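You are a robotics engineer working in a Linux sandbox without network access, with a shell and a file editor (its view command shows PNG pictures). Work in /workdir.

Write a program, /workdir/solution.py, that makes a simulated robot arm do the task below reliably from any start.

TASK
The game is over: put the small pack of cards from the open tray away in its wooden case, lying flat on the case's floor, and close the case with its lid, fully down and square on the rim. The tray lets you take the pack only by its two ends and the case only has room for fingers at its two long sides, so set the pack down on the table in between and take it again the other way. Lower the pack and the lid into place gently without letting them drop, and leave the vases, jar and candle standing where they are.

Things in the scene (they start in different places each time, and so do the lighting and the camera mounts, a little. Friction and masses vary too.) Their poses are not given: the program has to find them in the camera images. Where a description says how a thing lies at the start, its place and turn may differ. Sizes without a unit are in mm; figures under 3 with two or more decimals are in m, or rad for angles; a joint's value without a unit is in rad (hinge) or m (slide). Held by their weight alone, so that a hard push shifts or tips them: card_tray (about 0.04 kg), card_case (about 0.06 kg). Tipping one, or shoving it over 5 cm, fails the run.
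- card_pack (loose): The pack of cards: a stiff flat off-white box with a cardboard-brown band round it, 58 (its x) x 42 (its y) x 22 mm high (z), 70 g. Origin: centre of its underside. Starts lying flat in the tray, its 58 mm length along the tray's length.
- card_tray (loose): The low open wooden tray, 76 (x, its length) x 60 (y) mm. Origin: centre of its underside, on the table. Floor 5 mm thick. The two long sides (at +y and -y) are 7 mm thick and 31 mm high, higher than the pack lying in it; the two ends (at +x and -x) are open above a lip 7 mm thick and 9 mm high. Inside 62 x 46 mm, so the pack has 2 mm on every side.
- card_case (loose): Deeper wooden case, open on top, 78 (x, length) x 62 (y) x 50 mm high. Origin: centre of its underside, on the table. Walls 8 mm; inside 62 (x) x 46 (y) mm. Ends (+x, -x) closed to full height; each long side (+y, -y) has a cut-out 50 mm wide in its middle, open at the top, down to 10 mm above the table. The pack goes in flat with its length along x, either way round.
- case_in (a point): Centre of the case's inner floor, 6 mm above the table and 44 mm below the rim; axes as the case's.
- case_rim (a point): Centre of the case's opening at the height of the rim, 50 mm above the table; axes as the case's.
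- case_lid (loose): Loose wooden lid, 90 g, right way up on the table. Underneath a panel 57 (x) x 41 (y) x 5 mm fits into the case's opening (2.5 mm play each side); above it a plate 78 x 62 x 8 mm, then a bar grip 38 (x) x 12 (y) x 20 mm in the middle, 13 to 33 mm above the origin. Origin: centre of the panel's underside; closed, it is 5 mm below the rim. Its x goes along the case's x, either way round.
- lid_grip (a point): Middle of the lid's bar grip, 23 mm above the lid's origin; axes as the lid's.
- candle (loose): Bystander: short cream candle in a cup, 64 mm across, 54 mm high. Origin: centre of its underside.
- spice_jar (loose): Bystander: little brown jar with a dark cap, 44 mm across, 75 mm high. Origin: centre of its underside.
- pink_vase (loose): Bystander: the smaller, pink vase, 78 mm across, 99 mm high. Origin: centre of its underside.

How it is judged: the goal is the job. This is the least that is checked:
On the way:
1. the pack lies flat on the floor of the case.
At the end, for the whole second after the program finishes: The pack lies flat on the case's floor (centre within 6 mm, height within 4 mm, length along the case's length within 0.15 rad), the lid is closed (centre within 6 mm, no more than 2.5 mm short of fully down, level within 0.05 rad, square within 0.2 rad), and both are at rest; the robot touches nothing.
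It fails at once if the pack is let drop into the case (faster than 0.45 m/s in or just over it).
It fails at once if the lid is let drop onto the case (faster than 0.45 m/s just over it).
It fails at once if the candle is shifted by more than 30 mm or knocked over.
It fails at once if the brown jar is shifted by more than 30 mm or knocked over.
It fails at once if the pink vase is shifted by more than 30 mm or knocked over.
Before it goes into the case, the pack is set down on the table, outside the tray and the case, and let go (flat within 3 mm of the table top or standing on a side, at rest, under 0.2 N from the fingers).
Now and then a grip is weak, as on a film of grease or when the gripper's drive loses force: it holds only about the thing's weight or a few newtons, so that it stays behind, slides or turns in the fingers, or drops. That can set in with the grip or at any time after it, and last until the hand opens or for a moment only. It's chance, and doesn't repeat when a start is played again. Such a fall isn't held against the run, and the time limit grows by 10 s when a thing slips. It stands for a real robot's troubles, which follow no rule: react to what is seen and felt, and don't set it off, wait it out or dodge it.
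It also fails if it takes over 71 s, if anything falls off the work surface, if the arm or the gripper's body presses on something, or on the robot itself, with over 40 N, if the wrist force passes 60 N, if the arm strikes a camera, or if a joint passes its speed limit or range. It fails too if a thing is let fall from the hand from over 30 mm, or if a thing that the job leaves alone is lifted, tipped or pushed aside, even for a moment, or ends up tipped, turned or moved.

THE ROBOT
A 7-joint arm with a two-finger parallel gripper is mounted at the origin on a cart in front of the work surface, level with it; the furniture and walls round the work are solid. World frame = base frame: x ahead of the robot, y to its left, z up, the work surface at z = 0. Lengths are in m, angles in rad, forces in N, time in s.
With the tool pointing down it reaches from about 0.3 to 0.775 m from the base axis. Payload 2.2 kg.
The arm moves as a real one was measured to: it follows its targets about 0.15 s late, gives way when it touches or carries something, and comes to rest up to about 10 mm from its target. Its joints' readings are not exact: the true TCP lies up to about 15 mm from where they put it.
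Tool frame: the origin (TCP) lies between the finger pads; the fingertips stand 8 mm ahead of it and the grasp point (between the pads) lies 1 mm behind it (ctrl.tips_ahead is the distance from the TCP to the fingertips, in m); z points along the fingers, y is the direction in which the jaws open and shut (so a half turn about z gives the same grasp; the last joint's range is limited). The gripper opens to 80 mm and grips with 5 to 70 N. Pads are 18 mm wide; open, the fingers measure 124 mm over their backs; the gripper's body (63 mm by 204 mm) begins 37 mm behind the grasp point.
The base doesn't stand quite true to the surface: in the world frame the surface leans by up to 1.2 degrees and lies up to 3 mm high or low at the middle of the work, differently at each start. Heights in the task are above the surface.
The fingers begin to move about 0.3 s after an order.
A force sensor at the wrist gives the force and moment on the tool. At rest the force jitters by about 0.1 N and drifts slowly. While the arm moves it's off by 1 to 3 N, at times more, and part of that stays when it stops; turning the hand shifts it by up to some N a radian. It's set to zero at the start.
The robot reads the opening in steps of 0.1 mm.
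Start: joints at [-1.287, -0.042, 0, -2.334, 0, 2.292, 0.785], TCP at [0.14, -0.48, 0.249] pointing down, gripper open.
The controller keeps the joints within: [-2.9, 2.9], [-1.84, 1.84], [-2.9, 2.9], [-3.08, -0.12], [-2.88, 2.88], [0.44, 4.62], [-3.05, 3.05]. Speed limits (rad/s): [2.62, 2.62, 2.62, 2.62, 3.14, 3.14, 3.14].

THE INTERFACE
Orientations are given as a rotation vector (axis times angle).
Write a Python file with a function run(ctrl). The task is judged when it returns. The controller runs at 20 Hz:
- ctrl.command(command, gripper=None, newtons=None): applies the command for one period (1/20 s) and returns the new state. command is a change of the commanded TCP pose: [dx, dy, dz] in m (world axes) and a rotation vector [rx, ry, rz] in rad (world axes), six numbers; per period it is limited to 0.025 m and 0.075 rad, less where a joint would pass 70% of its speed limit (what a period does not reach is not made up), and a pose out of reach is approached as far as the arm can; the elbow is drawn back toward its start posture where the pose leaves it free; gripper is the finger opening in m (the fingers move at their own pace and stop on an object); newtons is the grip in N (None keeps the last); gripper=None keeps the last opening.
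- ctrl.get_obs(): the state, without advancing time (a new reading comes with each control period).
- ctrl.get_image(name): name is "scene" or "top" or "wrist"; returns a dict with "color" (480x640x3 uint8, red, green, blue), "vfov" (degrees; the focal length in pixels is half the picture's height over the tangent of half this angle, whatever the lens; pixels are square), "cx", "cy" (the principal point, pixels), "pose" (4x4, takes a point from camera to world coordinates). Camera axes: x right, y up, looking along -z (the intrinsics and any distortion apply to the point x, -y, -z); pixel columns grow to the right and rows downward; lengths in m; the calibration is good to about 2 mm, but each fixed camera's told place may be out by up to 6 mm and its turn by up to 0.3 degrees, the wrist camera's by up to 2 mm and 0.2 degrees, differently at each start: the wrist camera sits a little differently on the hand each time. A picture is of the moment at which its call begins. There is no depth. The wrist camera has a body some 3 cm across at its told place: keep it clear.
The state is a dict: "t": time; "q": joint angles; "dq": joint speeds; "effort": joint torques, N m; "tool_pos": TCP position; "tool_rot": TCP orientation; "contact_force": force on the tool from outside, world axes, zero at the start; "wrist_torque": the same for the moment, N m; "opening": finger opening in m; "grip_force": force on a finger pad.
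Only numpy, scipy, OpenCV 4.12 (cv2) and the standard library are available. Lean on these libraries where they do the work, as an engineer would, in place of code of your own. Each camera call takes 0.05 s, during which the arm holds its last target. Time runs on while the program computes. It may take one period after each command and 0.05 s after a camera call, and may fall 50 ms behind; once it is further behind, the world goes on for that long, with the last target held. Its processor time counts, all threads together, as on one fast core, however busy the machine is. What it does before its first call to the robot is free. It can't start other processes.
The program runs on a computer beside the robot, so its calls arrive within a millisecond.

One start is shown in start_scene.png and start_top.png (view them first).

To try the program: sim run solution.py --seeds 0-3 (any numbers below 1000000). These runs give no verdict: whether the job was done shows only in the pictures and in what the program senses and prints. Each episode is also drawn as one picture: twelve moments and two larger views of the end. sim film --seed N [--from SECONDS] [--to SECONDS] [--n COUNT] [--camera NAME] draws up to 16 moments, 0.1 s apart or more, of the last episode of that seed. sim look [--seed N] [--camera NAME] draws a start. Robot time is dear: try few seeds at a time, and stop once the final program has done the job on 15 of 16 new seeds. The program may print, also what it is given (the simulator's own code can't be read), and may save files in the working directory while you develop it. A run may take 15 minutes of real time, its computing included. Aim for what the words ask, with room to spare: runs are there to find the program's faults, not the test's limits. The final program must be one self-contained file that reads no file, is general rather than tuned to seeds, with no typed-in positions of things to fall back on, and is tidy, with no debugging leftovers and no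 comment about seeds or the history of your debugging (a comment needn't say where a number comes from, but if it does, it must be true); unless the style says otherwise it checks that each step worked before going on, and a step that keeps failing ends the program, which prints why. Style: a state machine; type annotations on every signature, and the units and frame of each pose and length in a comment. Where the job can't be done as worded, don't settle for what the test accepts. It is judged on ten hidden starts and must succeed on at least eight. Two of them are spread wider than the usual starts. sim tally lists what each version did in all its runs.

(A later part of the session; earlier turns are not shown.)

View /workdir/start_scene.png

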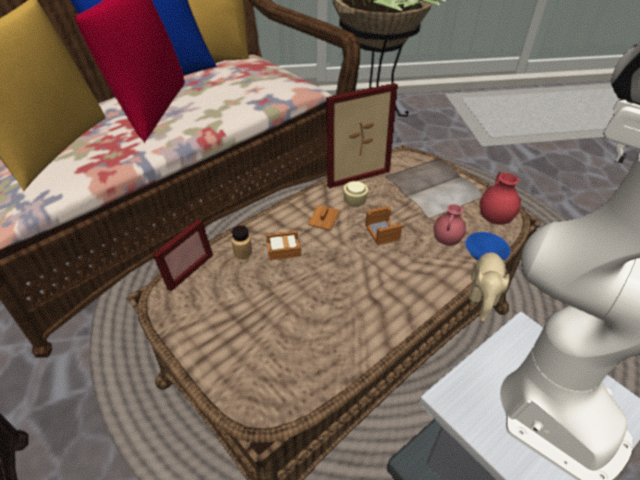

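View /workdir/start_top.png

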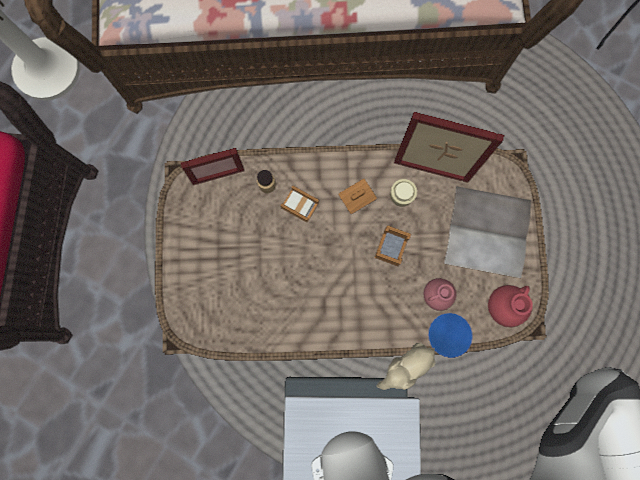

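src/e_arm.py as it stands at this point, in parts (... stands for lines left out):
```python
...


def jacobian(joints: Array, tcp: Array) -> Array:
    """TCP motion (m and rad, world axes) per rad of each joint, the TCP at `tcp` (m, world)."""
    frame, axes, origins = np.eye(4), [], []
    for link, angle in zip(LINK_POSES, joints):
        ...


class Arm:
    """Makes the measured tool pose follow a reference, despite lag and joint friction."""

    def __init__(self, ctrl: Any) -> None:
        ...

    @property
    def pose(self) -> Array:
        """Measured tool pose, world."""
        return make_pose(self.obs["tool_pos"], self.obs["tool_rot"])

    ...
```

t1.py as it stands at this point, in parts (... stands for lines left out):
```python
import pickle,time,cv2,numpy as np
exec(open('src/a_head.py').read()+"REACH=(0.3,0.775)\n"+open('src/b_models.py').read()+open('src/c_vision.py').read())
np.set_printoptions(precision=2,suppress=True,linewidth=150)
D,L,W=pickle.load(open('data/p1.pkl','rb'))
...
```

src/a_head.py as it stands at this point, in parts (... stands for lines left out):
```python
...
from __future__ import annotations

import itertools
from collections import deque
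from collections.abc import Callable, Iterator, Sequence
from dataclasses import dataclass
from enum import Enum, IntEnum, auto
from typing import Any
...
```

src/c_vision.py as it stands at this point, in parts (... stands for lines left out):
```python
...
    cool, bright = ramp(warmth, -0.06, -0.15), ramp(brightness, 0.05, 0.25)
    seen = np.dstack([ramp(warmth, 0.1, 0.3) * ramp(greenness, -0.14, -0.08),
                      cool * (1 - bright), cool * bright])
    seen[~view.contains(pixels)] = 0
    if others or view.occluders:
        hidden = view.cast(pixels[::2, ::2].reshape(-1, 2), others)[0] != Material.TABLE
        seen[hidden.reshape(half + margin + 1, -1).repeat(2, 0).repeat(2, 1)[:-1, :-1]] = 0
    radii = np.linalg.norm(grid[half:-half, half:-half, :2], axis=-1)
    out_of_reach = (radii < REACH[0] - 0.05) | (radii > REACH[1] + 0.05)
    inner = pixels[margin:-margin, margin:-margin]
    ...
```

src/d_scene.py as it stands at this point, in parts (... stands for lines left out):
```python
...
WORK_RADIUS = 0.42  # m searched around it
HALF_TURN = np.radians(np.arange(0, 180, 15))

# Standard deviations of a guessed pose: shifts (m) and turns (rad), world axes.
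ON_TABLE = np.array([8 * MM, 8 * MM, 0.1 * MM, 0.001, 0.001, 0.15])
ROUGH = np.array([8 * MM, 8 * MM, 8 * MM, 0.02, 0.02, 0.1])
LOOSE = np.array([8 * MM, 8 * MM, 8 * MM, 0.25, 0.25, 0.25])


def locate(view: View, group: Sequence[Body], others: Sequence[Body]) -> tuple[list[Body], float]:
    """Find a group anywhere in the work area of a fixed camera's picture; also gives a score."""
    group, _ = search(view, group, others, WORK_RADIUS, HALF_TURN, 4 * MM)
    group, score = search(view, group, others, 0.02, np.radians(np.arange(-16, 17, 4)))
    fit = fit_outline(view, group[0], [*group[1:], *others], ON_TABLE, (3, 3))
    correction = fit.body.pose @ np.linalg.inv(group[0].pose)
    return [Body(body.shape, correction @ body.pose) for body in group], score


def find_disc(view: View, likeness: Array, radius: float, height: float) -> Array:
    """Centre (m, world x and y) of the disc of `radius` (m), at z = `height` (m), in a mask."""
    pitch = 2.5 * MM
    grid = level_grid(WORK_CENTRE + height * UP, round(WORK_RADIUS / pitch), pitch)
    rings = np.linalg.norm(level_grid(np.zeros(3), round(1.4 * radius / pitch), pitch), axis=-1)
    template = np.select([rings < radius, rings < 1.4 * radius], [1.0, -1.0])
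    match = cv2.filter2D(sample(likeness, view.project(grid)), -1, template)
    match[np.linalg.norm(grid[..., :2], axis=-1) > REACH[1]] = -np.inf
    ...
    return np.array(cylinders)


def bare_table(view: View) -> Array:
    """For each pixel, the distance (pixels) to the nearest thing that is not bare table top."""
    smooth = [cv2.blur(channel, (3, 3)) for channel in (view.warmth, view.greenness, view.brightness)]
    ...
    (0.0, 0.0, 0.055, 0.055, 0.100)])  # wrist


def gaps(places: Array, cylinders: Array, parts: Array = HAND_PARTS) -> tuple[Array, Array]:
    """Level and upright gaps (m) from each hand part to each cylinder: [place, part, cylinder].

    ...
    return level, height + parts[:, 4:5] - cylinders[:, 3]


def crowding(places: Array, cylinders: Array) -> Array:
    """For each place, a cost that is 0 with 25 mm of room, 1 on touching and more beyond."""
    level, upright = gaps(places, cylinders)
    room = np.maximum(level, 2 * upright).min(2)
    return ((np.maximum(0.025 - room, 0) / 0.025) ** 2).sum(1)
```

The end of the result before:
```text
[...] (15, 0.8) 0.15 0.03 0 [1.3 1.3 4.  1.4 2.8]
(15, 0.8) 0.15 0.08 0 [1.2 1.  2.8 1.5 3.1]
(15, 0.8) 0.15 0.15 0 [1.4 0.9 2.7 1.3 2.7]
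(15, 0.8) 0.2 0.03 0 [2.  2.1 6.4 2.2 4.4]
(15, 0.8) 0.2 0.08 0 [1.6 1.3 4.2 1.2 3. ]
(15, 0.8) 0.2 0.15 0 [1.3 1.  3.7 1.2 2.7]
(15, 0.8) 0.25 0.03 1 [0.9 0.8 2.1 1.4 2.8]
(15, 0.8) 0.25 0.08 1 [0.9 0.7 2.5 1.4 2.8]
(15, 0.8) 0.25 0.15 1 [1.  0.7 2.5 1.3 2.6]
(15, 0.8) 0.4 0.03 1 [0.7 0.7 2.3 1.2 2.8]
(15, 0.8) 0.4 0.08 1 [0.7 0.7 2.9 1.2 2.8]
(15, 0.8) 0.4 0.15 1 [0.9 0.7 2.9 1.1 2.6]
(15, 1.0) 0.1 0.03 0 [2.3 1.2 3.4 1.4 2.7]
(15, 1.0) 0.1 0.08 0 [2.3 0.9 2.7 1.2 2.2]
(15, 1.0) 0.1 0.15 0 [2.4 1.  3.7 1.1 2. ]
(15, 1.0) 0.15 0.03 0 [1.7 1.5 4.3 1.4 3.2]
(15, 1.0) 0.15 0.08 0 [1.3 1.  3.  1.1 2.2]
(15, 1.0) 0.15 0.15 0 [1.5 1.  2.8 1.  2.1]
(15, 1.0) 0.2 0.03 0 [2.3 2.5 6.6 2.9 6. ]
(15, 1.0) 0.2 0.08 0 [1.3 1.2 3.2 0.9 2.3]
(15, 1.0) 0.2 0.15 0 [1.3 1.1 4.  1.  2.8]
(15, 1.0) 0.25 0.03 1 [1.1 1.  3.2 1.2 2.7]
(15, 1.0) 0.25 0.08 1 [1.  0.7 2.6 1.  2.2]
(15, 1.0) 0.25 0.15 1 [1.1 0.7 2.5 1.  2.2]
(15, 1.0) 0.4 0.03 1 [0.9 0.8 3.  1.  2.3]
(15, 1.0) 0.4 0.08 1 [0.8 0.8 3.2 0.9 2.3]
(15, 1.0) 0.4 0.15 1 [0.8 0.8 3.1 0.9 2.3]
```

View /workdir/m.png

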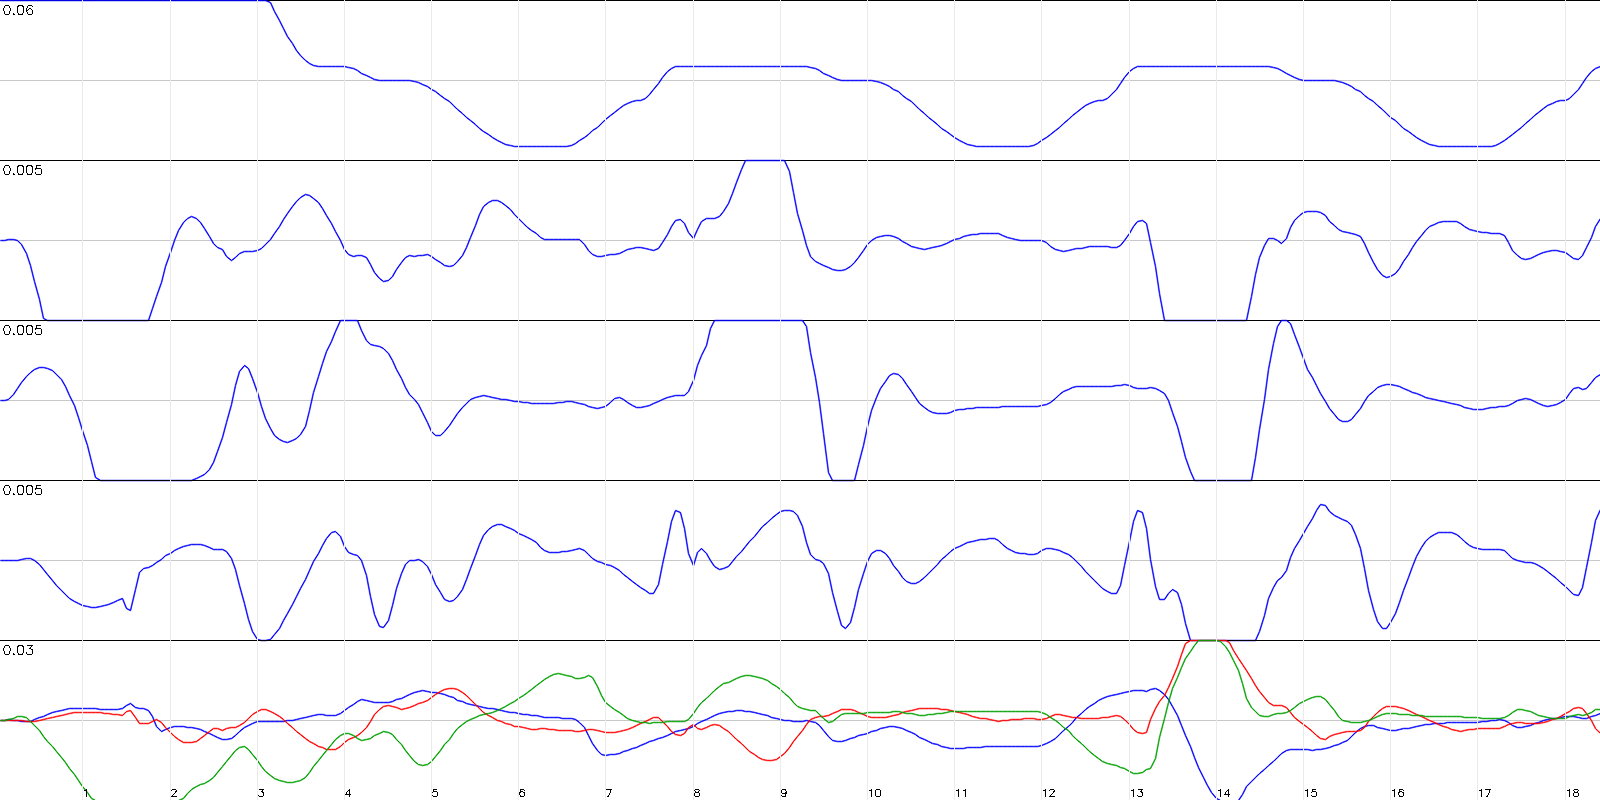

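```bash
cd /workdir; cat > src/e_arm.py <<'E'
# --------------------------------------------------------------------------------------- arm

class StepFailed(Exception):
    """A step did not work; the message says why."""


class Slipped(StepFailed):
    """The thing being carried has left the fingers."""


PERIOD = 0.05  # s
LAG_DECAY = 0.7  # share of the motion ordered but not yet made that outlasts a period
SERVO_GAIN = np.array([0.3, 0.3, 0.3, 0.1, 0.1, 0.1])  # per period: position, orientation
STICTION = np.array([2, 7, 2, 7, 16, 17, 19]) * 1e-3  # rad by which friction holds joints back
STICTION_RATE = 15.0  # rad of friction preload built up per rad that a joint is asked to move
GRIP_FORCE = 30.0  # N
BUMP_FORCE = 15.0  # N that stop any move
WRIST_RANGE = 2.8  # rad used of the last joint's range
# Modified Denavit-Hartenberg rows: link length (m), link offset (m), twist (rad).
LINKS = ((0.0, 0.333, 0.0), (0.0, 0.0, -np.pi / 2), (0.0, 0.316, np.pi / 2),
         (0.0825, 0.0, np.pi / 2), (-0.0825, 0.384, -np.pi / 2), (0.0, 0.0, np.pi / 2),
         (0.088, 0.0, np.pi / 2))
LINK_POSES = [make_pose((a, 0, 0), (twist, 0, 0)) @ make_pose((0, 0, d)) for a, d, twist in LINKS]


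def jacobian(joints: Array, tcp: Array) -> Array:
    """TCP motion (m and rad, world axes) per rad of each joint, the TCP at `tcp` (m, world)."""
    frame, axes, origins = np.eye(4), [], []
    for link, angle in zip(LINK_POSES, joints):
        frame = frame @ link @ make_pose((0, 0, 0), angle * UP)
        axes.append(frame[:3, 2])
        origins.append(frame[:3, 3])
    return np.vstack([np.cross(axes, tcp - np.array(origins)).T, np.transpose(axes)])


def wrist_angle(hand: Array) -> float:
    """The last joint's angle (rad) for a tool pose that points down."""
    return wrap(np.arctan2(hand[1, 3], hand[0, 3]) + np.pi / 4 - yaw_of(hand))


def turn_between(start: Array, goal: Array) -> float:
    """Change of yaw (rad) between two tool poses, going the way the last joint can."""
    bearings = np.arctan2([start[1, 3], goal[1, 3]], [start[0, 3], goal[0, 3]])
    return float(bearings[1] - bearings[0] - wrist_angle(goal) + wrist_angle(start))


def profile(cruise: float, ramp_time: float) -> Array:
    """Progress, period by period, of a move worth `cruise` s at full speed, with soft ends (s)."""
    speeds = np.convolve(np.ones(max(1, int(np.ceil(cruise / PERIOD)))),
                         np.hanning(round(ramp_time / PERIOD) + 2)[1:-1])
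    return np.cumsum(speeds) / speeds.sum()


def blend(start: Array, goal: Array, progress: float) -> Array:
    """The tool pose a fraction `progress` of the way between two others."""
    turn = turn_between(start, goal)
    rest = difference(goal, displaced(start, np.array([0, 0, 0, 0, 0, turn])))
    swing = np.array([0, 0, 0, 0, 0, turn * progress])
    return displaced(displaced(start, swing), rest * progress)


class Arm:
    """Makes the measured tool pose follow a reference, despite lag and joint friction."""

    def __init__(self, ctrl: Any) -> None:
        self.ctrl = ctrl
        self.obs = ctrl.get_obs()
        self.reference = self.pose  # tool pose, world
        self.mount = np.linalg.inv(self.pose) @ ctrl.get_image("wrist")["pose"]  # tool frame
        self.under_way = np.zeros(6)  # ordered but not yet made: m and rad, world axes
        self.preload = np.zeros(7)  # rad added to the joints' targets against friction
        self.jaw_target = 0.08  # m
        self.held_width: float | None = None  # m between the fingers while they carry a thing
        self.last_held = self.pose  # tool pose, world, when the grip was last felt
        self.forces = deque([self.obs["contact_force"]], maxlen=12)  # N, world axes

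    @property
    def pose(self) -> Array:
        """Measured tool pose, world."""
        return make_pose(self.obs["tool_pos"], self.obs["tool_rot"])

    @property
    def push(self) -> Array:
        """Force on the tool (N, world axes) beyond the sensor's recent level."""
        return self.forces[-1] - np.median(self.forces, axis=0)

    def look(self) -> tuple[View, Array]:
        """A wrist picture and the tool pose (world) at which it was taken."""
        image = self.ctrl.get_image("wrist")
        hand = image["pose"] @ np.linalg.inv(self.mount)
        return View(image, Body(gripper_shape(self.ctrl.get_obs()["opening"]), hand)), hand

    def step(self, reference: Array, servo: bool, preload: bool = True) -> None:
        """Advance one period to a new reference; `servo` also makes up the tracking error."""
        obs = self.ctrl.get_obs()
        self.under_way *= LAG_DECAY ** round((obs["t"] - self.obs["t"]) / PERIOD)
        self.obs = obs
        command = difference(reference, self.reference)
        friction = np.zeros(6)
        if preload:
            motion = jacobian(obs["q"], obs["tool_pos"])
            wanted = self.preload + STICTION_RATE * np.linalg.pinv(motion) @ command
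            change = np.clip(wanted, -STICTION, STICTION) - self.preload
            self.preload += change
            friction = motion @ change
        if servo:
            command += SERVO_GAIN * (difference(self.reference, self.pose) - self.under_way)
        self.obs = self.ctrl.command(command + friction, self.jaw_target, GRIP_FORCE)
        self.under_way = LAG_DECAY * self.under_way + command
        self.reference = reference
        self.forces.append(self.obs["contact_force"])
        if self.held_width is not None:
            if self.obs["opening"] < self.held_width - 4 * MM:
                self.held_width = None
                raise Slipped("it slipped out of the fingers")
            self.last_held = self.pose

    def halt(self) -> None:
        """Take back the motion that is still under way."""
        self.step(displaced(self.reference, -self.under_way), servo=False, preload=False)

    def follow(self, path: Sequence[Array], servo: bool) -> None:
        """Run through tool poses (world), one a period; a bump stops the move."""
        for pose in path:
            self.step(pose, servo)
            if np.linalg.norm(self.push) > BUMP_FORCE:
                self.halt()
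                raise StepFailed("the hand bumped into something")

    def settle(self, tolerance: float, patience: float = 1.0) -> None:
        """Wait up to `patience` s for the TCP to rest within `tolerance` (m) of the reference."""
        for _ in range(round(patience / PERIOD)):
            before = self.obs["tool_pos"]
            self.step(self.reference, servo=True)
            error = np.linalg.norm(self.reference[:3, 3] - self.obs["tool_pos"])
            if error < tolerance and np.linalg.norm(self.obs["tool_pos"] - before) < 0.4 * MM:
                return

    def move(self, goal: Array, speed: float) -> None:
        """Short, accurate, straight move to a tool pose (world) at `speed` (m/s)."""
        start, step = self.reference, difference(goal, self.reference)
        cruise = max(np.linalg.norm(step[:3]) / speed, np.linalg.norm(step[3:]) / 0.6)
        self.follow([displaced(start, step * s) for s in profile(cruise, 0.3)], servo=True)

    def travel(self, goal: Array, height: float, speed: float) -> None:
        """Up to TCP z = `height` (m), across at `speed` (m/s) and down to a tool pose (world)."""
        start = self.reference
        rise, fall = max(height - start[2, 3], 0.0), max(height - goal[2, 3], 0.0)
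        first, last = raised(start, rise), raised(goal, fall)
        angle = max(abs(turn_between(start, goal)), np.linalg.norm(difference(goal, start)[3:]))
        across = profile(max(np.linalg.norm(last[:3, 3] - first[:3, 3]) / speed, angle / 1.25), 0.45)
        up, down = profile(rise / 0.2, 0.3), profile(fall / 0.15, 0.3)
        overlap = 4  # periods by which one leg runs into the next
        lead = len(up) - overlap if rise > 2 * MM else 0
        tail = len(down) - overlap if fall > 2 * MM else 0
        count = lead + len(across) + tail
        up = np.concatenate([up, np.ones(count - len(up))])
        down = np.concatenate([np.zeros(count - len(down)), down])
        across = np.concatenate([np.zeros(lead), across, np.ones(tail)])
        self.follow([raised(blend(first, last, a), (u - 1) * rise - d * fall)
                     for u, a, d in zip(up, across, down)], servo=False)
        self.settle(3 * MM)

    def lower(self, goal: Array, gate: float, slow: float, overshoot: float, touch: float) -> float:
        """Line up over a tool pose (world) and sink until touching with `touch` (N).

        The hand passes `gate` (m above the goal) only when well centred, creeps from `slow`
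        (m above) and gives up at `overshoot` (m below). Returns how high (m) above it ended.
        """
        height = self.reference[2, 3] - goal[2, 3]
        aside = difference(self.reference, raised(goal, height))
        fade = iter(profile(max(np.linalg.norm(aside[:3]) / 0.05, np.linalg.norm(aside[3:]) / 0.3), 0.3))
        speed, waited = 0.0, 0.0  # m/s, s
        while self.obs["tool_pos"][2] - goal[2, 3] > -overshoot + 0.5 * MM and waited < 3.0:
            left = 1 - next(fade, 1.0)
            limit = min(0.08, 0.014 + 3 * max(height - slow, 0), 0.02 + 4 * abs(height - gate))
            off_centre = np.linalg.norm(self.obs["tool_pos"][:2] - goal[:2, 3])
            if height > gate and (left > 0 or (off_centre > 0.7 * MM and waited < 1.5)):
                limit = min(limit, 3 * max(height - gate - 2 * MM, 0))
            speed = min(limit, speed + 0.012)
            waited += PERIOD if speed < 0.005 or height < -overshoot else 0.0
            height = max(height - speed * PERIOD, -overshoot - MM)
            self.step(displaced(raised(goal, height), aside * left), servo=True)
            if self.push[2] > touch or np.linalg.norm(self.push) > BUMP_FORCE:
                break
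        self.halt()
        return self.obs["tool_pos"][2] - goal[2, 3]

    def grip(self, width: float) -> None:
        """Close the fingers on a thing `width` (m) across."""
        self.jaw_target = 0.0
        openings = deque(maxlen=3)
        for count in range(40):
            self.step(self.reference, servo=False)
            openings.append(self.obs["opening"])
            if count >= 9 and np.ptp(openings) < 0.3 * MM:
                break
        if abs(self.obs["opening"] - width) > 4 * MM:
            raise StepFailed(f"the fingers closed to {self.obs['opening'] / MM:.0f} mm, "
                             f"not {width / MM:.0f} mm")
        self.held_width = self.obs["opening"]

    def open(self, opening: float) -> None:
        """Bring the fingers to `opening` (m) and wait for them."""
        self.jaw_target, self.held_width = opening, None
        for _ in range(30):
            if abs(self.ctrl.get_obs()["opening"] - opening) < 3 * MM:
                return
            self.step(self.reference, servo=False)
        raise StepFailed("the fingers did not open")


E
cat > src/f_plan.py <<'E'
# ------------------------------------------------------------------------------------ grasps

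@dataclass(frozen=True)
class Grasp:
    """A way to take the pack, or the lid by its bar."""
    axis: int  # the thing's axis along which the jaws close
    side: int  # +1 or -1: which way round the hand is
    slide: float  # m from the middle to the TCP, along the tool's x
    lift: float  # m from the middle to the TCP, against the tool's z

    def width(self, shape: Shape) -> float:
        """Distance (m) between the fingers when they hold it."""
        return float(GRIP_BLOCK[shape][1][self.axis])

    def opening(self, shape: Shape) -> float:
        """Distance (m) between the fingers as they come and go."""
        return self.width(shape) + 16 * MM

    def hand(self, body: Body) -> Array:
        """Tool pose (world): square to a body that lies about flat, otherwise upright."""
        jaws = self.side * body.pose[:3, self.axis]
        down = -body.pose[:3, 2] if tilt_of(body.pose) < 0.25 else unit(jaws[2] * jaws - UP)
        pose = np.eye(4)
        pose[:3, :3] = np.column_stack([np.cross(jaws, down), jaws, down])
        pose[:3, 3] = transform(body.pose, GRIP_BLOCK[body.shape][0])
        return pose @ make_pose((self.slide, 0.0, -self.lift))


# The block the fingers take: its middle and its size (m, the thing's frame).
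GRIP_BLOCK = {PACK: (np.array([0, 0, 11]) * MM, np.array([58, 42, 22]) * MM),
              LID: (np.array([0, 0, 23]) * MM, np.array([38, 12, 20]) * MM)}


def grasp_options(shape: Shape, axes: Sequence[int]) -> list[tuple[Grasp, float]]:
    """Grasps across the given axes, each with a cost that favours central, deep ones."""
    slides = (0.0, -8 * MM, 8 * MM) if shape is PACK else (0.0,)
    lifts = (6 * MM, 9 * MM) if shape is PACK else (3 * MM, 6 * MM)
    awkward = (0.0, 0.0, 3.0) if shape is PACK else (0.45, 0.0)
    return [(Grasp(axis, side, slide, lift),
             awkward[axis] + 0.3 * (slide != 0) + 0.15 * (lift != lifts[0]))
            for axis, side, slide, lift in itertools.product(axes, (1, -1), slides, lifts)]


def obstruction(hand: Array, width: float, opening: float, others: Sequence[Body]) -> int:
    """How many test points of the gripper, closing from `opening` to `width` (m), hit `others`."""
    reaches = [side * y for side in (-1, 1) for y in np.linspace(width / 2, opening / 2 + 0.012, 5)]
    points = [*itertools.product((-0.01, 0, 0.01), reaches, (0.008, -0.004, -0.016)),
              *itertools.product((-0.02, 0.02), np.linspace(-0.1, 0.1, 11), (-0.038,))]
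    world = transform(hand, np.array(points))
    hits = 0
    for body in others:
        local = transform(np.linalg.inv(body.pose), world)[:, None]
        hits += ((local > body.shape.low - MM) & (local < body.shape.high + MM)).all(2).any(1).sum()
    return int(hits)


def face_up(body: Body) -> Body:
    """The same body, described so that the pack's z axis does not point down."""
    if body.shape is PACK and body.pose[2, 2] < 0:
        return Body(PACK, body.pose @ make_pose(2 * PACK.centre * UP, (np.pi, 0, 0)))
    return body


def turned(body: Body, rotvec: Sequence[float]) -> Body:
    """A body turned about its middle by a rotation vector (rad, its own axes)."""
    centre = body.shape.centre
    return Body(body.shape, body.pose @ make_pose(centre, rotvec) @ make_pose(-centre))


def merit(fit: Fit) -> float:
    """Confirmed outline points less unconfirmed ones; ranks rival fits of one body."""
    return fit.count * (2 - 1 / fit.support) if fit.count else -np.inf


def find_fallen(view: View, shape: Shape, near: Array, others: Sequence[Body]) -> Fit:
    """Find a thing lying any way near a point (m, world, on the table), perhaps on the others."""
    flat = Body(shape, make_pose(near))
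    attitudes = [flat]
    if shape is PACK:
        attitudes += [turned(flat, (np.pi / 2, 0, 0)), turned(flat, (0, np.pi / 2, 0))]
    fits = []
    for attitude in attitudes:
        resting = Body(shape, raised(attitude.pose, near[2] - attitude.corners[:, 2].min()))
        (found,), score = search(view, [resting], others, 0.13, HALF_TURN, 3 * MM)
        if score < 0.1:
            continue
        leans = [(0, 0, 0)]
        if attitude is flat:
            leans += [sign * np.array(lean) for sign in (-1, 1)
                      for lean in ((0.35, 0, 0), (0, 0.3, 0), (0, 0.7, 0))]
        sight = view.eye - found.centre
        for lean, height, flip in itertools.product(leans, (0.0, 0.025, 0.048), (0, np.pi)):
            if (flip and shape is LID) or (height == 0 and np.any(lean)):
                continue
            guess = turned(turned(found, lean), (0, 0, flip))
            guess.pose = make_pose(sight * height / sight[2]) @ guess.pose
            fits.append(fit_outline(view, guess, others, LOOSE, (10, 6)))
            if attitude is flat and fits[-1].support > 0.9 and fits[-1].count > 70:
                return fit_outline(view, fits[-1].body, others, LOOSE, (4, 3))
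    fits = [fit_outline(view, fit.body, others, LOOSE, (6, 4, 3))
            for fit in sorted(fits, key=merit)[-4:]]
    return max(fits, key=merit, default=Fit(flat, 0.0, 0))


E
cat > src/g_job.py <<'E'
# ----------------------------------------------------------------------------- state machine

class State(Enum):
    SURVEY = auto()
    LIFT_PACK_OUT = auto()
    SET_DOWN = auto()
    TAKE_PACK_BY_SIDES = auto()
    INSERT_PACK = auto()
    CHECK_PACK = auto()
    TAKE_LID = auto()
    CLOSE_CASE = auto()
    CHECK_LID = auto()
    FIND_AGAIN = auto()
    DONE = auto()


MAX_VISITS = 5  # to any one state
LOOK_HEIGHT = 0.085  # m from the table to the TCP for a close look
SEARCH_HEIGHT = 0.16  # m from the table to the TCP for finding a lost thing


class Job:
    """One method per state; each checks its own result and returns the next state."""

    def __init__(self, ctrl: Any) -> None:
        self.ctrl = ctrl
        self.arm = Arm(ctrl)
        self.things: dict[Shape, Body] = {}
        self.unmeasured = {TRAY, PACK, CASE, LID}  # seen by the top camera only
        self.bystanders = np.empty((0, 4))  # cylinders: x, y (m, world), radius, height (m)
        self.spots = np.empty((0, 3))  # places on the table: x, y (m, world), room around (m)
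        self.level = 0.0  # m, world z of the table where it was last measured
        self.subject = PACK  # the thing being worked on
        self.hold: Array | None = None  # its pose in the tool frame, while it is carried
        self.opening = 0.08  # m to which the fingers open to let it go

    def run(self) -> None:
        steps: dict[State, Callable[[], State]] = {
            State.SURVEY: self.survey, State.LIFT_PACK_OUT: self.lift_pack_out,
            State.SET_DOWN: self.set_down, State.TAKE_PACK_BY_SIDES: self.take_pack_by_sides,
            State.INSERT_PACK: self.insert_pack, State.CHECK_PACK: self.check_pack,
            State.TAKE_LID: self.take_lid, State.CLOSE_CASE: self.close_case,
            State.CHECK_LID: self.check_lid, State.FIND_AGAIN: self.find_again}
        state, visits, trouble = State.SURVEY, Counter(), "no fault was noticed"
        while state is not State.DONE:
            visits[state] += 1
            if visits[state] > MAX_VISITS:
                print(f"Giving up: {state.name} was tried {MAX_VISITS} times. Last trouble: {trouble}.")
                return
            print(f"{self.ctrl.get_obs()['t']:5.1f} s  {state.name}")
            try:
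                state = steps[state]()
            except StepFailed as failure:
                trouble = f"{self.subject.name}: {failure}"
                print(f"         {trouble}")
                state = self.after_failure(state)
        print(f"{self.ctrl.get_obs()['t']:5.1f} s  Done: the pack is in the case and the lid is closed.")

    def after_failure(self, state: State) -> State:
        """Where to go on after a step has failed."""
        if state is State.SURVEY:
            return state
        if self.arm.held_width is not None:
            return state if state is State.SET_DOWN else State.SET_DOWN
        if self.hold is not None:
            self.things[self.subject] = Body(self.subject, self.arm.last_held @ self.hold)
            self.hold = None
        return State.FIND_AGAIN

    # States

    def survey(self) -> State:
        """Find everything in the top camera's picture."""
        view = View(self.ctrl.get_image("top"))
        start = make_pose(WORK_CENTRE)
        for group in ([Body(TRAY, start), Body(PACK, raised(start, TRAY_FLOOR))],
                      [Body(CASE, start)], [Body(LID, start)]):
            group, score = locate(view, group)
            if score < 0.35:
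                raise StepFailed(f"the top camera does not show the {group[0].shape.name}")
            self.things.update({body.shape: body for body in group})
        self.bystanders = find_bystanders(view)
        self.spots = find_free_spots(view)
        return State.LIFT_PACK_OUT

    def lift_pack_out(self) -> State:
        """Take the pack whichever way it can be had: out of the tray, that is by its ends."""
        grasp = self.choose_grasp(self.things[PACK], grasp_options(PACK, (0, 1, 2)))
        view = self.approach(grasp)
        if TRAY in self.unmeasured and PACK in self.unmeasured:
            self.measure(view, TRAY, riders=[PACK])
            self.refine(view, PACK, RESTING)
        else:
            self.refine(view, PACK, LOOSE)
        self.pick(grasp)
        return State.SET_DOWN

    def set_down(self) -> State:
        """Put the carried thing on a free part of the table, flat, and let go."""
        goal = self.choose_resting_place()
        self.travel(raised(goal, 0.025))
        self.measure_hold(*self.arm.look())
        goal = self.resting_hand(goal[:2, 3], yaw_of(goal))
        self.arm.lower(goal, gate=-1.0, slow=5 * MM, overshoot=10 * MM, touch=3.0)
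        self.release()
        if self.subject is LID:
            return State.TAKE_LID
        return State.TAKE_PACK_BY_SIDES if tilt_of(self.things[PACK].pose) < 0.2 else State.FIND_AGAIN

    def take_pack_by_sides(self) -> State:
        """Check that the pack lies flat on the table and take it as the case needs."""
        plan = self.insertion_grasp()
        options = [(replace(plan, side=side), 0.0) for side in (1, -1)]
        grasp = self.choose_grasp(self.things[PACK], options, then=plan.hand(self.seat(PACK)))
        self.measure(self.approach(grasp, 0.06), PACK)
        if not self.pack_is_on_table():
            raise StepFailed("it does not lie flat on the table")
        self.pick(grasp)
        return State.INSERT_PACK

    def insert_pack(self) -> State:
        """Lower the pack on to the case's floor and let go."""
        self.put_in_case(entry=CASE_RIM - CASE_FLOOR, hover=0.018, stand_off=0.0)
        return State.CHECK_PACK

    def check_pack(self) -> State:
        view = self.inspect_case()
        self.refine(view, PACK, SETTLED)
        if not self.is_seated(PACK):
            raise StepFailed("it does not lie flat on the case's floor")
        return State.TAKE_LID

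    def take_lid(self) -> State:
        self.subject = LID
        grasp = self.choose_grasp(self.things[LID], grasp_options(LID, (0, 1)))
        view = self.approach(grasp)
        if LID in self.unmeasured:
            self.measure(view, LID)
        else:
            self.refine(view, LID, SETTLED)
        self.pick(grasp)
        return State.CLOSE_CASE

    def close_case(self) -> State:
        """Lower the lid on to the rim and let go."""
        # Standing off shows the lid's edge against the pack instead of against more wood.
        self.put_in_case(entry=CASE_RIM - LID_CLOSED, hover=0.014, stand_off=0.014)
        return State.CHECK_LID

    def check_lid(self) -> State:
        view = self.inspect_case()
        self.refine(view, LID, SETTLED)
        if not self.is_seated(LID):
            raise StepFailed("it is not fully down and square on the rim")
        return State.DONE

    def find_again(self) -> State:
        """Look for the thing from above and go on from however it now lies."""
        self.arm.open(0.08 if self.arm.obs["opening"] < 0.02 else max(self.opening, 0.05))
        near = np.append(self.things[self.subject].centre[:2], self.level)
        self.travel(hand_pose(near + SEARCH_HEIGHT * UP, yaw_of(self.arm.reference)))
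        view, _ = self.arm.look()
        for shape in (TRAY, CASE, LID):
            if shape is not self.subject and np.linalg.norm(self.things[shape].centre - near) < 0.15:
                with suppress(StepFailed):
                    self.measure(view, shape, ignore=self.subject)
        fit = find_fallen(view, self.subject, near, self.others(self.subject))
        if not fit.good:
            raise StepFailed("it cannot be seen where it was lost")
        self.things[self.subject] = face_up(fit.body)
        self.unmeasured.discard(self.subject)
        if self.subject is LID:
            if fit.body.pose[2, 2] < 0.7:
                raise StepFailed("it has fallen over")
            return State.CHECK_LID if self.is_seated(LID) else State.TAKE_LID
        if self.is_seated(PACK):
            return State.CHECK_PACK
        return State.TAKE_PACK_BY_SIDES if self.pack_is_on_table() else State.LIFT_PACK_OUT

    # What is where

    def others(self, *shapes: Shape | None) -> list[Body]:
        return [body for shape, body in self.things.items() if shape not in shapes]

    def seat(self, shape: Shape, turn: float = 0.0) -> Body:
        """The pack or the lid where it belongs, turned by `turn` (rad) from the case's axes."""
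        height = CASE_FLOOR if shape is PACK else LID_CLOSED
        return Body(shape, self.things[CASE].pose @ make_pose(height * UP, turn * UP))

    def is_seated(self, shape: Shape) -> bool:
        error = np.linalg.inv(self.seat(shape).pose) @ self.things[shape].pose  # the seat's frame
        height, tilt = (3 * MM, 0.1) if shape is PACK else (2.2 * MM, 0.045)
        return bool(np.linalg.norm(error[:2, 3]) < 5 * MM and abs(error[2, 3]) < height
                    and tilt_of(error) < tilt and abs(wrap(yaw_of(error), np.pi)) < 0.14)

    def pack_is_on_table(self) -> bool:
        """Whether the pack lies flat on the table with room for fingers at its long sides."""
        pack, grasp = self.things[PACK], Grasp(1, 1, 0.0, 6 * MM)
        return bool(tilt_of(pack.pose) < 0.12 and abs(pack.pose[2, 3] - self.level) < 0.012
                    and not obstruction(grasp.hand(pack), grasp.width(PACK), grasp.opening(PACK),
                                        self.others(PACK)))

    def refine(self, view: View, shape: Shape, spread: Array, ignore: Shape | None = None) -> None:
        """Correct a thing's pose, already about right, from a wrist picture."""
        fit = fit_outline(view, self.things[shape], self.others(shape, ignore), spread, (12, 6, 3))
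        if not fit.good:
            raise StepFailed(f"the {shape.name} does not look as expected")
        self.things[shape] = fit.body
        self.unmeasured.discard(shape)

    def measure(self, view: View, shape: Shape, riders: Sequence[Shape] = (),
                ignore: Shape | None = None) -> None:
        """Measure a thing that stands on the table, with `riders` in it, from a wrist picture.

        Whatever only the top camera has seen is shifted along, as it shares that camera's error.
        """
        before, others = self.things[shape], self.others(shape, *riders, ignore)
        turns = np.radians([0, -6, 6]) + [[0], [np.pi]] * np.array(PACK in (shape, *riders))
        group, _ = search(view, [self.things[s] for s in (shape, *riders)], others, 0.03,
                          np.unique(turns))
        fit = fit_outline(view, group[0], [*group[1:], *others], ROUGH, (14, 7, 3))
        if not fit.good:
            raise StepFailed(f"the {shape.name} is not where it was expected")
        correction = fit.body.pose @ np.linalg.inv(group[0].pose)
        self.things.update({body.shape: Body(body.shape, correction @ body.pose) for body in group})
        shift = fit.body.pose[:3, 3] - before.pose[:3, 3] if shape in self.unmeasured else np.zeros(3)
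        shift[2] = fit.body.pose[2, 3] - self.level
        self.unmeasured -= {shape, *riders}
        for other in self.unmeasured:
            self.things[other] = Body(other, make_pose(shift) @ self.things[other].pose)
        self.bystanders[:, :2] += shift[:2]
        self.spots[:, :2] += shift[:2]
        self.level += shift[2]

    def measure_hold(self, view: View, hand: Array) -> bool:
        """Measure how the carried thing sits in the hand; True if it sits square and deep."""
        shape, others = self.subject, self.others(self.subject)
        fit = fit_outline(view, Body(shape, hand @ self.hold), others, IN_HAND, (12, 6, 3))
        if fit.support < 0.75:
            # It may have slid toward the fingertips or swung about the jaws' axis.
            guesses = [hand @ make_pose(slide * UP, (0, swing, 0)) @ self.hold
                       for slide in (0.0, 7 * MM) for swing in (0, -0.2, 0.2, -0.45, 0.45, -0.8, 0.8)]
            fit = max([fit, *(fit_outline(view, Body(shape, guess), others, LOOSE, (16, 7, 3))
                              for guess in guesses)], key=merit)
        if not fit.good:
            return False
        self.things[shape] = fit.body
        self.hold = np.linalg.inv(hand) @ fit.body.pose
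        middle = transform(self.hold, GRIP_BLOCK[shape][0])  # m, tool frame
        return bool(tilt_of(self.hold) < 0.1 and middle[2] < 0.013 and abs(middle[0]) < 0.012)

    # Choices

    def place(self, hand: Array) -> Array:
        """A tool pose as x and y (m, world), height above the table (m) and yaw (rad)."""
        return np.array([hand[0, 3], hand[1, 3], hand[2, 3] - self.level, yaw_of(hand)])

    def cost(self, hand: Array, opening: float) -> float:
        """Cost of going to a tool pose (world): lack of room, and the turn that it takes."""
        return float(crowding(self.place(hand)[None], self.bystanders, hand_parts(opening))[0]
                     + 0.12 * abs(turn_between(self.arm.reference, hand))
                     + 20 * (abs(wrist_angle(hand)) > WRIST_RANGE))

    def choose_grasp(self, body: Body, options: Sequence[tuple[Grasp, float]],
                     then: Array | None = None) -> Grasp:
        """The cheapest grasp of a body; `then` is the tool pose (world) to be reached with it."""
        costs = {}
        for grasp, cost in options:
            if abs(body.pose[2, grasp.axis]) < 0.6:
                hand, opening = grasp.hand(body), grasp.opening(body.shape)
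                hits = obstruction(hand, grasp.width(body.shape), opening, self.others(body.shape))
                costs[grasp] = (cost + self.cost(hand, opening) + 2 * min(hits, 1) + 0.3 * hits
                                + 3 * abs(body.pose[2, grasp.axis])
                                + (0 if then is None else 0.12 * abs(turn_between(hand, then))))
        if not costs:
            raise StepFailed("it lies in no way that it can be taken")
        return min(costs, key=costs.get)

    def insertion_grasp(self) -> Grasp:
        """The grasp of the pack that leaves the hand most room at the case."""
        return self.choose_grasp(self.seat(PACK), grasp_options(PACK, (1,)))

    def resting_hand(self, spot: Array, yaw: float) -> Array:
        """Tool pose (world) at `spot` (m, world x and y) that lays the carried thing on the table.

        A thing held askew is levelled by tilting the hand, less far toward the camera's side.
        What is left of its tilt is too little for it to stay standing.
        """
        normal = self.hold[:3, 2]  # tool frame
        swing = wrap(np.arctan2(normal[0], normal[2]) + 0.35, np.pi) - 0.35
        pitch = np.clip(-swing, -0.35, 0.75) if abs(normal[1]) < 0.7 else 0.0
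        hand = hand_pose((*spot, 0.0), yaw) @ make_pose((0, 0, 0), (0, pitch, 0))
        lowest = Body(self.subject, hand @ self.hold).corners[:, 2].min()
        return raised(hand, self.level - lowest)

    def choose_resting_place(self) -> Array:
        """Tool pose (world) for setting the carried thing down: roomy, and on the way to the case."""
        here, case = self.arm.reference, self.things[CASE]
        final = self.insertion_grasp().hand(self.seat(PACK)) if self.subject is PACK else here
        by_ends = self.subject is PACK and abs(self.hold[1, 0]) > 0.7
        cylinders = np.vstack([self.bystanders, self.thing_cylinders()])
        spots, room = self.spots[:, :2], self.spots[:, 2]
        base = (2 * np.linalg.norm(spots - here[:2, 3], axis=1)
                + 3 * np.linalg.norm(spots - case.centre[:2], axis=1)
                + 40 * np.maximum(0.09 - room, 0))

        def crowding_at(yaw: float) -> Array:
            places = np.column_stack([spots, np.full((len(spots), 2), (0.015, yaw))])
            wrist = wrap(np.arctan2(spots[:, 1], spots[:, 0]) + np.pi / 4 - yaw)
            return crowding(places, cylinders, hand_parts(0.08)) + 20 * (np.abs(wrist) > WRIST_RANGE)

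        base += crowding_at(yaw_of(final))
        choices = []
        for turn in (-np.pi / 2, np.pi / 2) if by_ends else (0.0, np.pi):
            costs = base + crowding_at(yaw_of(final) + turn)
            hand = self.resting_hand(spots[costs.argmin()], yaw_of(final) + turn)
            turning = abs(turn_between(here, hand)) + abs(turn_between(hand, final))
            choices.append((costs.min() + 0.15 * turning, hand))
        return min(choices, key=lambda choice: choice[0])[1]

    def thing_cylinders(self) -> Array:
        """Cylinders that cover the tray, the case, the pack and the lid, unless it is carried."""
        carried = self.subject if self.hold is not None else None
        return np.vstack([as_cylinders(body, self.level) for body in self.others(carried)])

    # Actions

    def travel(self, goal: Array) -> None:
        """Go to a tool pose (world), just high enough to clear everything on the way."""
        start = self.arm.reference
        parts = hand_parts(max(self.arm.obs["opening"], self.arm.jaw_target))
        if self.hold is not None:
            corners = transform(self.hold, self.subject.corners)  # m, tool frame
            low, high = corners.min(0), corners.max(0)
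            parts = np.vstack([parts, [*(low + high)[:2] / 2, *(high - low)[:2] / 2, -high[2]]])
        places = np.array([self.place(blend(start, goal, s)) for s in np.linspace(0, 1, 30)])
        places[:, 2] = 0.0
        level, upright = gaps(places, np.vstack([self.bystanders, self.thing_cylinders()]), parts)
        # What the hand is close to at either end counts only if the way leads closer still.
        margin = np.clip(np.minimum(level[0], level[-1]) - 3 * MM, 4 * MM, 0.025)
        needed = np.max(-upright[level < margin], initial=-parts[:, 4].min()) + 0.018
        self.arm.travel(goal, self.level + needed, 0.4 if self.hold is None else 0.28)

    def approach(self, grasp: Grasp, height: float = LOOK_HEIGHT) -> View:
        """Hover over the subject, the TCP at least `height` (m) above the table, and look."""
        body = self.things[self.subject]
        hand = grasp.hand(body)
        self.arm.jaw_target = 0.08
        z = max(self.level + height, body.corners[:, 2].max() + 0.035)
        self.travel(hand_pose((*hand[:2, 3], z), yaw_of(hand)))
        self.arm.jaw_target = self.opening = grasp.opening(self.subject)
        return self.arm.look()[0]

    def pick(self, grasp: Grasp) -> None:
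        """Go down to the subject, grip it, lift it and check that it has come along."""
        body = self.things[self.subject]
        hand = min((replace(grasp, side=side).hand(body) for side in (1, -1)),
                   key=lambda pose: abs(wrap(yaw_of(pose) - yaw_of(self.arm.reference))))
        short = self.arm.lower(hand, gate=-1.0, slow=-3 * MM, overshoot=0.0, touch=5.0)
        if short > 4 * MM:
            raise StepFailed(f"the hand was stopped {short / MM:.0f} mm short of it")
        self.arm.grip(grasp.width(self.subject))
        self.hold = np.linalg.inv(self.arm.pose) @ body.pose
        self.hold[1, 3] -= transform(self.hold, GRIP_BLOCK[self.subject][0])[1]
        self.arm.move(raised(self.arm.reference, 0.03), 0.06)
        if not self.measure_hold(*self.arm.look()):
            raise StepFailed("it does not sit square in the fingers")

    def release(self) -> None:
        """Let go of the carried thing and draw the fingers up clear of it."""
        self.things[self.subject] = face_up(Body(self.subject, self.arm.pose @ self.hold))
        self.hold = None
        self.arm.open(self.opening)
        self.arm.move(raised(self.arm.reference, 0.022), 0.1)

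    def put_in_case(self, entry: float, hover: float, stand_off: float) -> None:
        """Bring the carried thing to its seat in the case and let go.

        It meets the rim `entry` (m) above its seat. The case is measured with the thing `hover` (m)
        above the rim and `stand_off` (m) back along the tool's x.
        """
        def seated_hand(turn: float) -> Array:
            return self.seat(self.subject, turn).pose @ np.linalg.inv(self.hold)

        turn = min((0.0, np.pi), key=lambda angle: self.cost(seated_hand(angle), self.opening))
        for _ in range(3):
            self.travel(raised(seated_hand(turn), entry + hover) @ make_pose((-stand_off, 0, 0)))
            view, hand = self.arm.look()
            self.things[self.subject] = Body(self.subject, hand @ self.hold)
            if CASE in self.unmeasured:
                self.measure(view, CASE)
            if not self.measure_hold(view, hand):
                raise StepFailed("it has shifted in the fingers")
            self.refine(view, CASE, NUDGED)
            short = self.arm.lower(seated_hand(turn), gate=entry, slow=3 * MM, overshoot=3 * MM, touch=3.0)
            if short < 2.5 * MM:
                self.release()
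                return
            print(f"         {self.subject.name}: caught {short / MM:.1f} mm above its seat")
        raise StepFailed("it keeps catching on the case")

    def inspect_case(self) -> View:
        """Look at the case from just above, with the hand empty, and measure it again."""
        above = self.things[self.subject].corners[:, 2].max() + 0.025
        position = (*self.things[CASE].centre[:2], max(self.level + LOOK_HEIGHT, above))
        self.travel(hand_pose(position, yaw_of(self.arm.reference)))
        view, _ = self.arm.look()
        self.refine(view, CASE, NUDGED)
        return view


def run(ctrl: Any) -> None:
    """Entry point: do the job with the given robot controller."""
    cv2.setNumThreads(1)
    Job(ctrl).run()
E
python3 - <<'E'
s=open('src/a_head.py').read()
s=s.replace("from collections import deque","from collections import Counter, deque").replace("from dataclasses import dataclass","from contextlib import suppress\nfrom dataclasses import dataclass, replace")
open('src/a_head.py','w').write(s)
s=open('src/c_vision.py').read()
s=s.replace('''        hidden = view.cast(pixels[::2, ::2].reshape(-1, 2), others)[0] != Material.TABLE
        seen[hidden.reshape(half + margin + 1, -1).repeat(2, 0).repeat(2, 1)[:-1, :-1]] = 0
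''','''        # Colours that the others account for are no evidence, and the gripper hides things.
        known = view.cast(pixels[::2, ::2].reshape(-1, 2), others)[0]
        known = known.reshape(half + margin + 1, -1).repeat(2, 0).repeat(2, 1)[:-1, :-1]
        seen -= COLOUR_CLASS[known][..., None] == (1, 2, 3)
        seen[known == Material.ROBOT] = 0
''').replace('''    seen[~view.contains(pixels)] = 0
    if others''','''    if others''').replace('''    radii = np.linalg.norm(grid[half''','''    seen[~view.contains(pixels)] = 0
    radii = np.linalg.norm(grid[half''')
open('src/c_vision.py','w').write(s)
s=open('src/d_scene.py').read()
a=s.index("# Standard dev"); b=s.index("def find_disc")
s=s[:a]+'''# Standard deviations of a guessed pose: shifts (m) and turns (rad), world axes.
SURVEYED = np.array([8 * MM, 8 * MM, 0.1 * MM, 0.001, 0.001, 0.15])  # flat at z = 0
ROUGH = np.array([8 * MM, 8 * MM, 8 * MM, 0.02, 0.02, 0.1])  # on the table, not yet seen close
NUDGED = np.array([3 * MM, 3 * MM, 1.5 * MM, 0.005, 0.005, 0.04])  # measured, perhaps since pushed
RESTING = np.array([3 * MM, 3 * MM, 0.3 * MM, 0.003, 0.003, 0.08])  # on a measured floor
SETTLED = np.array([4 * MM, 4 * MM, 4 * MM, 0.05, 0.05, 0.08])  # just let go of
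IN_HAND = np.array([2 * MM, 2 * MM, 2 * MM, 0.02, 0.02, 0.04])
LOOSE = np.array([8 * MM, 8 * MM, 12 * MM, 0.25, 0.25, 0.25])  # fallen


def locate(view: View, group: Sequence[Body]) -> tuple[list[Body], float]:
    """Find a group anywhere in the work area of a fixed camera's picture; also gives a score."""
    turns = HALF_TURN if len(group) == 1 else [*HALF_TURN, *(HALF_TURN + np.pi)]
    group, _ = search(view, group, [], WORK_RADIUS, turns, 4 * MM)
    group, score = search(view, group, [], 0.02, np.radians(np.arange(-16, 17, 4)))
    fit = fit_outline(view, group[0], group[1:], SURVEYED, (3, 3))
    correction = fit.body.pose @ np.linalg.inv(group[0].pose)
    return [Body(body.shape, correction @ body.pose) for body in group], score


'''+s[b:]
a=s.index("def bare_table"); b=s.index("def gaps")
s=s[:a]+'''def find_free_spots(view: View) -> Array:
    """The roomiest places on the bare table in easy reach: x, y (m, world), room around (m)."""
    pitch = 2.5 * MM
    grid = level_grid(WORK_CENTRE, round(WORK_RADIUS / pitch), pitch)
    warmth, greenness, brightness = (
        np.abs(cv2.blur(sample(channel, view.project(grid)), (3, 3)))
        for channel in (view.warmth, view.greenness, view.brightness))
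    covered = ((warmth > 0.1) | (greenness > 0.045) | (brightness > 0.6)).astype(np.uint8)
    covered = cv2.morphologyEx(covered, cv2.MORPH_OPEN, np.ones((3, 3)))
    room = cv2.distanceTransform(1 - covered, cv2.DIST_L2, 5) * pitch
    spots = np.dstack([grid[..., :2], room])[::8, ::8].reshape(-1, 3)
    spots = spots[(spots[:, 0] > REACH[0] + 0.09) & (np.hypot(*spots[:, :2].T) < REACH[1] - 0.1)]
    return spots[np.argsort(-spots[:, 2])[:200]]


def as_cylinders(body: Body, level: float) -> Array:
    """Upright cylinders that cover a body: x, y, radius, top above the table at `level` (m)."""
    top = body.corners[:, 2].max() - level
    size = body.shape.high.max(0) - body.shape.low.min(0)
    spots = body.shape.centre + size / 4 * [(1, 1, 0), (1, -1, 0), (-1, 1, 0), (-1, -1, 0)]
    return np.array([(x, y, np.hypot(*size[:2]) / 4, top) for x, y, _ in transform(body.pose, spots)])


def hand_parts(opening: float) -> Array:
    """The hand from below (m, tool frame): centre x and y, half sizes, underside above the TCP."""
    return np.array([
        (0.0, 0.0, 0.011, opening / 2 + 0.022, -0.008),  # fingers
        (0.0, 0.0, 0.022, 0.103, 0.038),  # ends of the gripper's body
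        (0.0, 0.0, 0.032, 0.070, 0.040),  # its middle
        (0.069, 0.009, 0.018, 0.018, 0.065),  # wrist camera
        (0.0, 0.0, 0.055, 0.055, 0.100)])  # wrist


'''+s[b:]
s=s.replace("parts: Array = HAND_PARTS","parts: Array").replace("def crowding(places: Array, cylinders: Array)","def crowding(places: Array, cylinders: Array, parts: Array)").replace("gaps(places, cylinders)\n","gaps(places, cylinders, parts)\n")
open('src/d_scene.py','w').write(s)
E
cat > wrap.py <<'E'


# ===== development wrapper
import pickle, time, traceback
_run=run; _fit=fit_outline; REC=dict(L=[],I=[],F=[])
np.set_printoptions(precision=1,suppress=True,linewidth=170)
QUIET=False
def fit_outline(view,guess,others,spread,spans=(10,5,3)):
    f=_fit(view,guess,others,spread,spans)
    REC['F'].append((len(REC['I'])-1,guess.shape.name,guess.pose,f.body.pose,[(o.shape.name,o.pose) for o in others],f.support,f.count,spread,spans))
    if spread is not LOOSE and spread is not SURVEYED and not QUIET:
        d=difference(f.body.pose,guess.pose); print('            fit',len(REC['I'])-1,guess.shape.name,d[:3]*1e3,np.degrees(d[3:]),'%.2f'%f.support,f.count)
    return f
_lower=Arm.lower
def lower(self,goal,gate,*a,**k):
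    n=len(REC['L']); r=_lower(self,goal,gate,*a,**k); L=REC['L'][n:]
    P=np.array([l['tool_pos']-goal[:3,3] for l in L]); m=P[:,2]<(gate+.001 if gate>0 else .012)
    print('            lower: end %.1f  %.1fs  maxlat %.1f  rot %s'%(r*1e3,len(L)*.05,np.hypot(*P[m,:2].T).max(initial=0)*1e3,np.degrees(difference(goal,self.pose)[3:])),'F',np.array([l['contact_force'][2] for l in L[-4:]]))
    return r
Arm.lower=lower
_seated=Job.is_seated
def is_seated(self,shape):
    e=np.linalg.inv(self.seat(shape).pose)@self.things[shape].pose
    print('            seat',shape.name,e[:3,3]*1e3,'tilt %.1f yaw %.1f'%(np.degrees(tilt_of(e)),np.degrees(wrap(yaw_of(e),np.pi)))); return _seated(self,shape)
Job.is_seated=is_seated
_pick=Job.pick
def pick(self,g):
    print('            grasp',g,'yaw %.0f'%np.degrees(yaw_of(self.arm.reference)),'crowd %.2f'%crowding(self.place(g.hand(self.things[self.subject]))[None],self.bystanders,hand_parts(self.opening))[0]); _pick(self,g)
Job.pick=pick
class Spy:
    def __init__(s,c): s.c=c
    def get_obs(s): return s.c.get_obs()
    def get_image(s,n):
        im=s.c.get_image(n); REC['I'].append((n,im,s.c.get_obs())); return im
    def command(s,c,g=None,n=None):
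        c,g,n=inject(c,g,n); o=s.c.command(c,g,n); REC['L'].append(dict(o,cmd=c,g=g,ref=JOB.arm.reference)); return o
def inject(c,g,n): return c,g,n
def run(ctrl):
    global JOB
    cv2.setNumThreads(1)
    try:
        JOB=Job(Spy(ctrl)); JOB.run()
    finally:
        fn='data/r_%d.pkl'%(time.time_ns()//1000%10**10); pickle.dump(REC,open(fn,'wb')); print(fn)
E
cat > mk.sh <<'E'
cat src/*.py > solution.py; cat solution.py wrap.py > dev.py
E
sh mk.sh; sim run dev.py --seeds 0
```

```text
seed 0: ran (44.26 s, 0.91 s of it while the program computed)
  peaks (forces smoothed over 0.04 s; joint_speed as a share of its limit): {'wrist_N': 5.11, 'joint_speed': 0.47}
  printed:
      0.1 s  SURVEY
      0.6 s  LIFT_PACK_OUT
                fit 2 tray [ 2.3 -1.7  4.7] [ 0.  -0.3  1.2] 1.00 190
                fit 2 pack [-0.2  1.2  0.4] [ 0.  -0.   0.4] 1.00 86
                grasp Grasp(axis=0, side=1, slide=0.0, lift=0.006) yaw -28 crowd 0.15
                lower: end -0.1  1.7s  maxlat 2.8  rot [ 0.  -0.1  0.6] F [ 0.4 -0.1  0.3  0.1]
                fit 3 pack [-0.7 -0.7 -7.4] [-0.6 -1.4 -0.6] 1.00 72
      7.4 s  SET_DOWN
                fit 4 pack [-0.   0.   0.7] [-0.5 -0.3  0.1] 0.98 81
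                lower: end 3.3  1.2s  maxlat 2.8  rot [-0.1  0.1 -0.5] F [-0.6  0.1  5.4  4.8]
     12.4 s  TAKE_PACK_BY_SIDES
                fit 5 pack [-0.9 -0.3 -0.8] [ 0.4 -0.5  0.1] 0.98 129
                grasp Grasp(axis=1, side=1, slide=0.0, lift=0.006) yaw 13 crowd 0.00
                lower: end -2.5  1.0s  maxlat 1.5  rot [-0.  -0.   0.6] F [-0.2 -0.5 -1.  -0.2]
             pack: it slipped out of the fingers
     17.0 s  FIND_AGAIN
                fit 6 lid [ 1.3 -0.9  1.4] [-0.2 -0.2  0.4] 1.00 66
                seat pack [-127.7 -105.    -5.7] tilt 4.1 yaw 0.6
     19.7 s  TAKE_PACK_BY_SIDES
                fit 7 pack [ 0.2  1.1 -1.3] [ 4.2  0.4 -0.2] 0.98 129
                grasp Grasp(axis=1, side=1, slide=0.0, lift=0.006) yaw 13 crowd 0.00
                lower: end -3.1  1.0s  maxlat 1.1  rot [ 0.1 -0.5 -0. ] F [ 1.1 -0.2 -0.8  0.1]
                fit 8 pack [-0.3 -0.9 -0.2] [0.3 0.  0. ] 1.00 45
     23.5 s  INSERT_PACK
                fit 9 case [1.7 1.  2.1] [ 0.4 -1.  -0. ] 0.99 139
                fit 9 pack [-0.1  0.  -0.2] [ 0.2  0.1 -0.1] 0.97 31
                fit 9 case [ 0.  0. -0.] [ 0. -0. -0.] 0.99 139
                lower: end 0.8  2.9s  maxlat 3.4  rot [0.  0.1 0. ] F [-0.6  1.2  3.9  3.4]
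     29.8 s  CHECK_PACK
                fit 10 case [0.2 0.3 0.7] [0.  0.1 0. ] 1.00 227
                fit 10 pack [ 1.3 -0.7  0.4] [0.1 0.1 0.1] 1.00 76
                seat pack [ 1.  -1.3  0.4] tilt 0.1 yaw 0.0
     30.9 s  TAKE_LID
                fit 11 lid [-2.3 -1.2 -0.6] [ 0.4 -0.9  0.2] 1.00 104
                grasp Grasp(axis=1, side=1, slide=0.0, lift=0.003) yaw -20 crowd 0.00
                lower: end -0.3  1.7s  maxlat 2.7  rot [-0.1  0.1 -0.7] F [0.2 0.2 0.  0. ]
                fit 12 lid [-1.2 -0.6 -0.1] [-0.   0.1  0.9] 1.00 50
     35.8 s  CLOSE_CASE
                fit 13 lid [-0.1  0.  -0. ] [-0.2 -0.  -0. ] 1.00 47
                fit 13 case [ 0.2  0.2 -1. ] [ 0.  -0.2  0.1] 0.96 136
                lower: end 0.9  3.0s  maxlat 3.6  rot [ 0.2 -0.5  0.3] F [-0.6 -0.6  5.1  3. ]
     42.1 s  CHECK_LID
                fit 14 case [-0.4 -0.7  0. ] [ 0.1 -0.2 -0.4] 1.00 105
                fit 14 lid [ 1.  -0.4 -0.1] [ 0.1 -0.4 -0.2] 1.00 52
                seat lid [-1.9 -0.8  0.8] tilt 0.3 yaw -0.2
     42.9 s  Done: the pack is in the case and the lid is closed.
    data/r_4761914221.pkl
seed 0 drawn, picture: /workdir/pics/film_16_0.png
1 run
```

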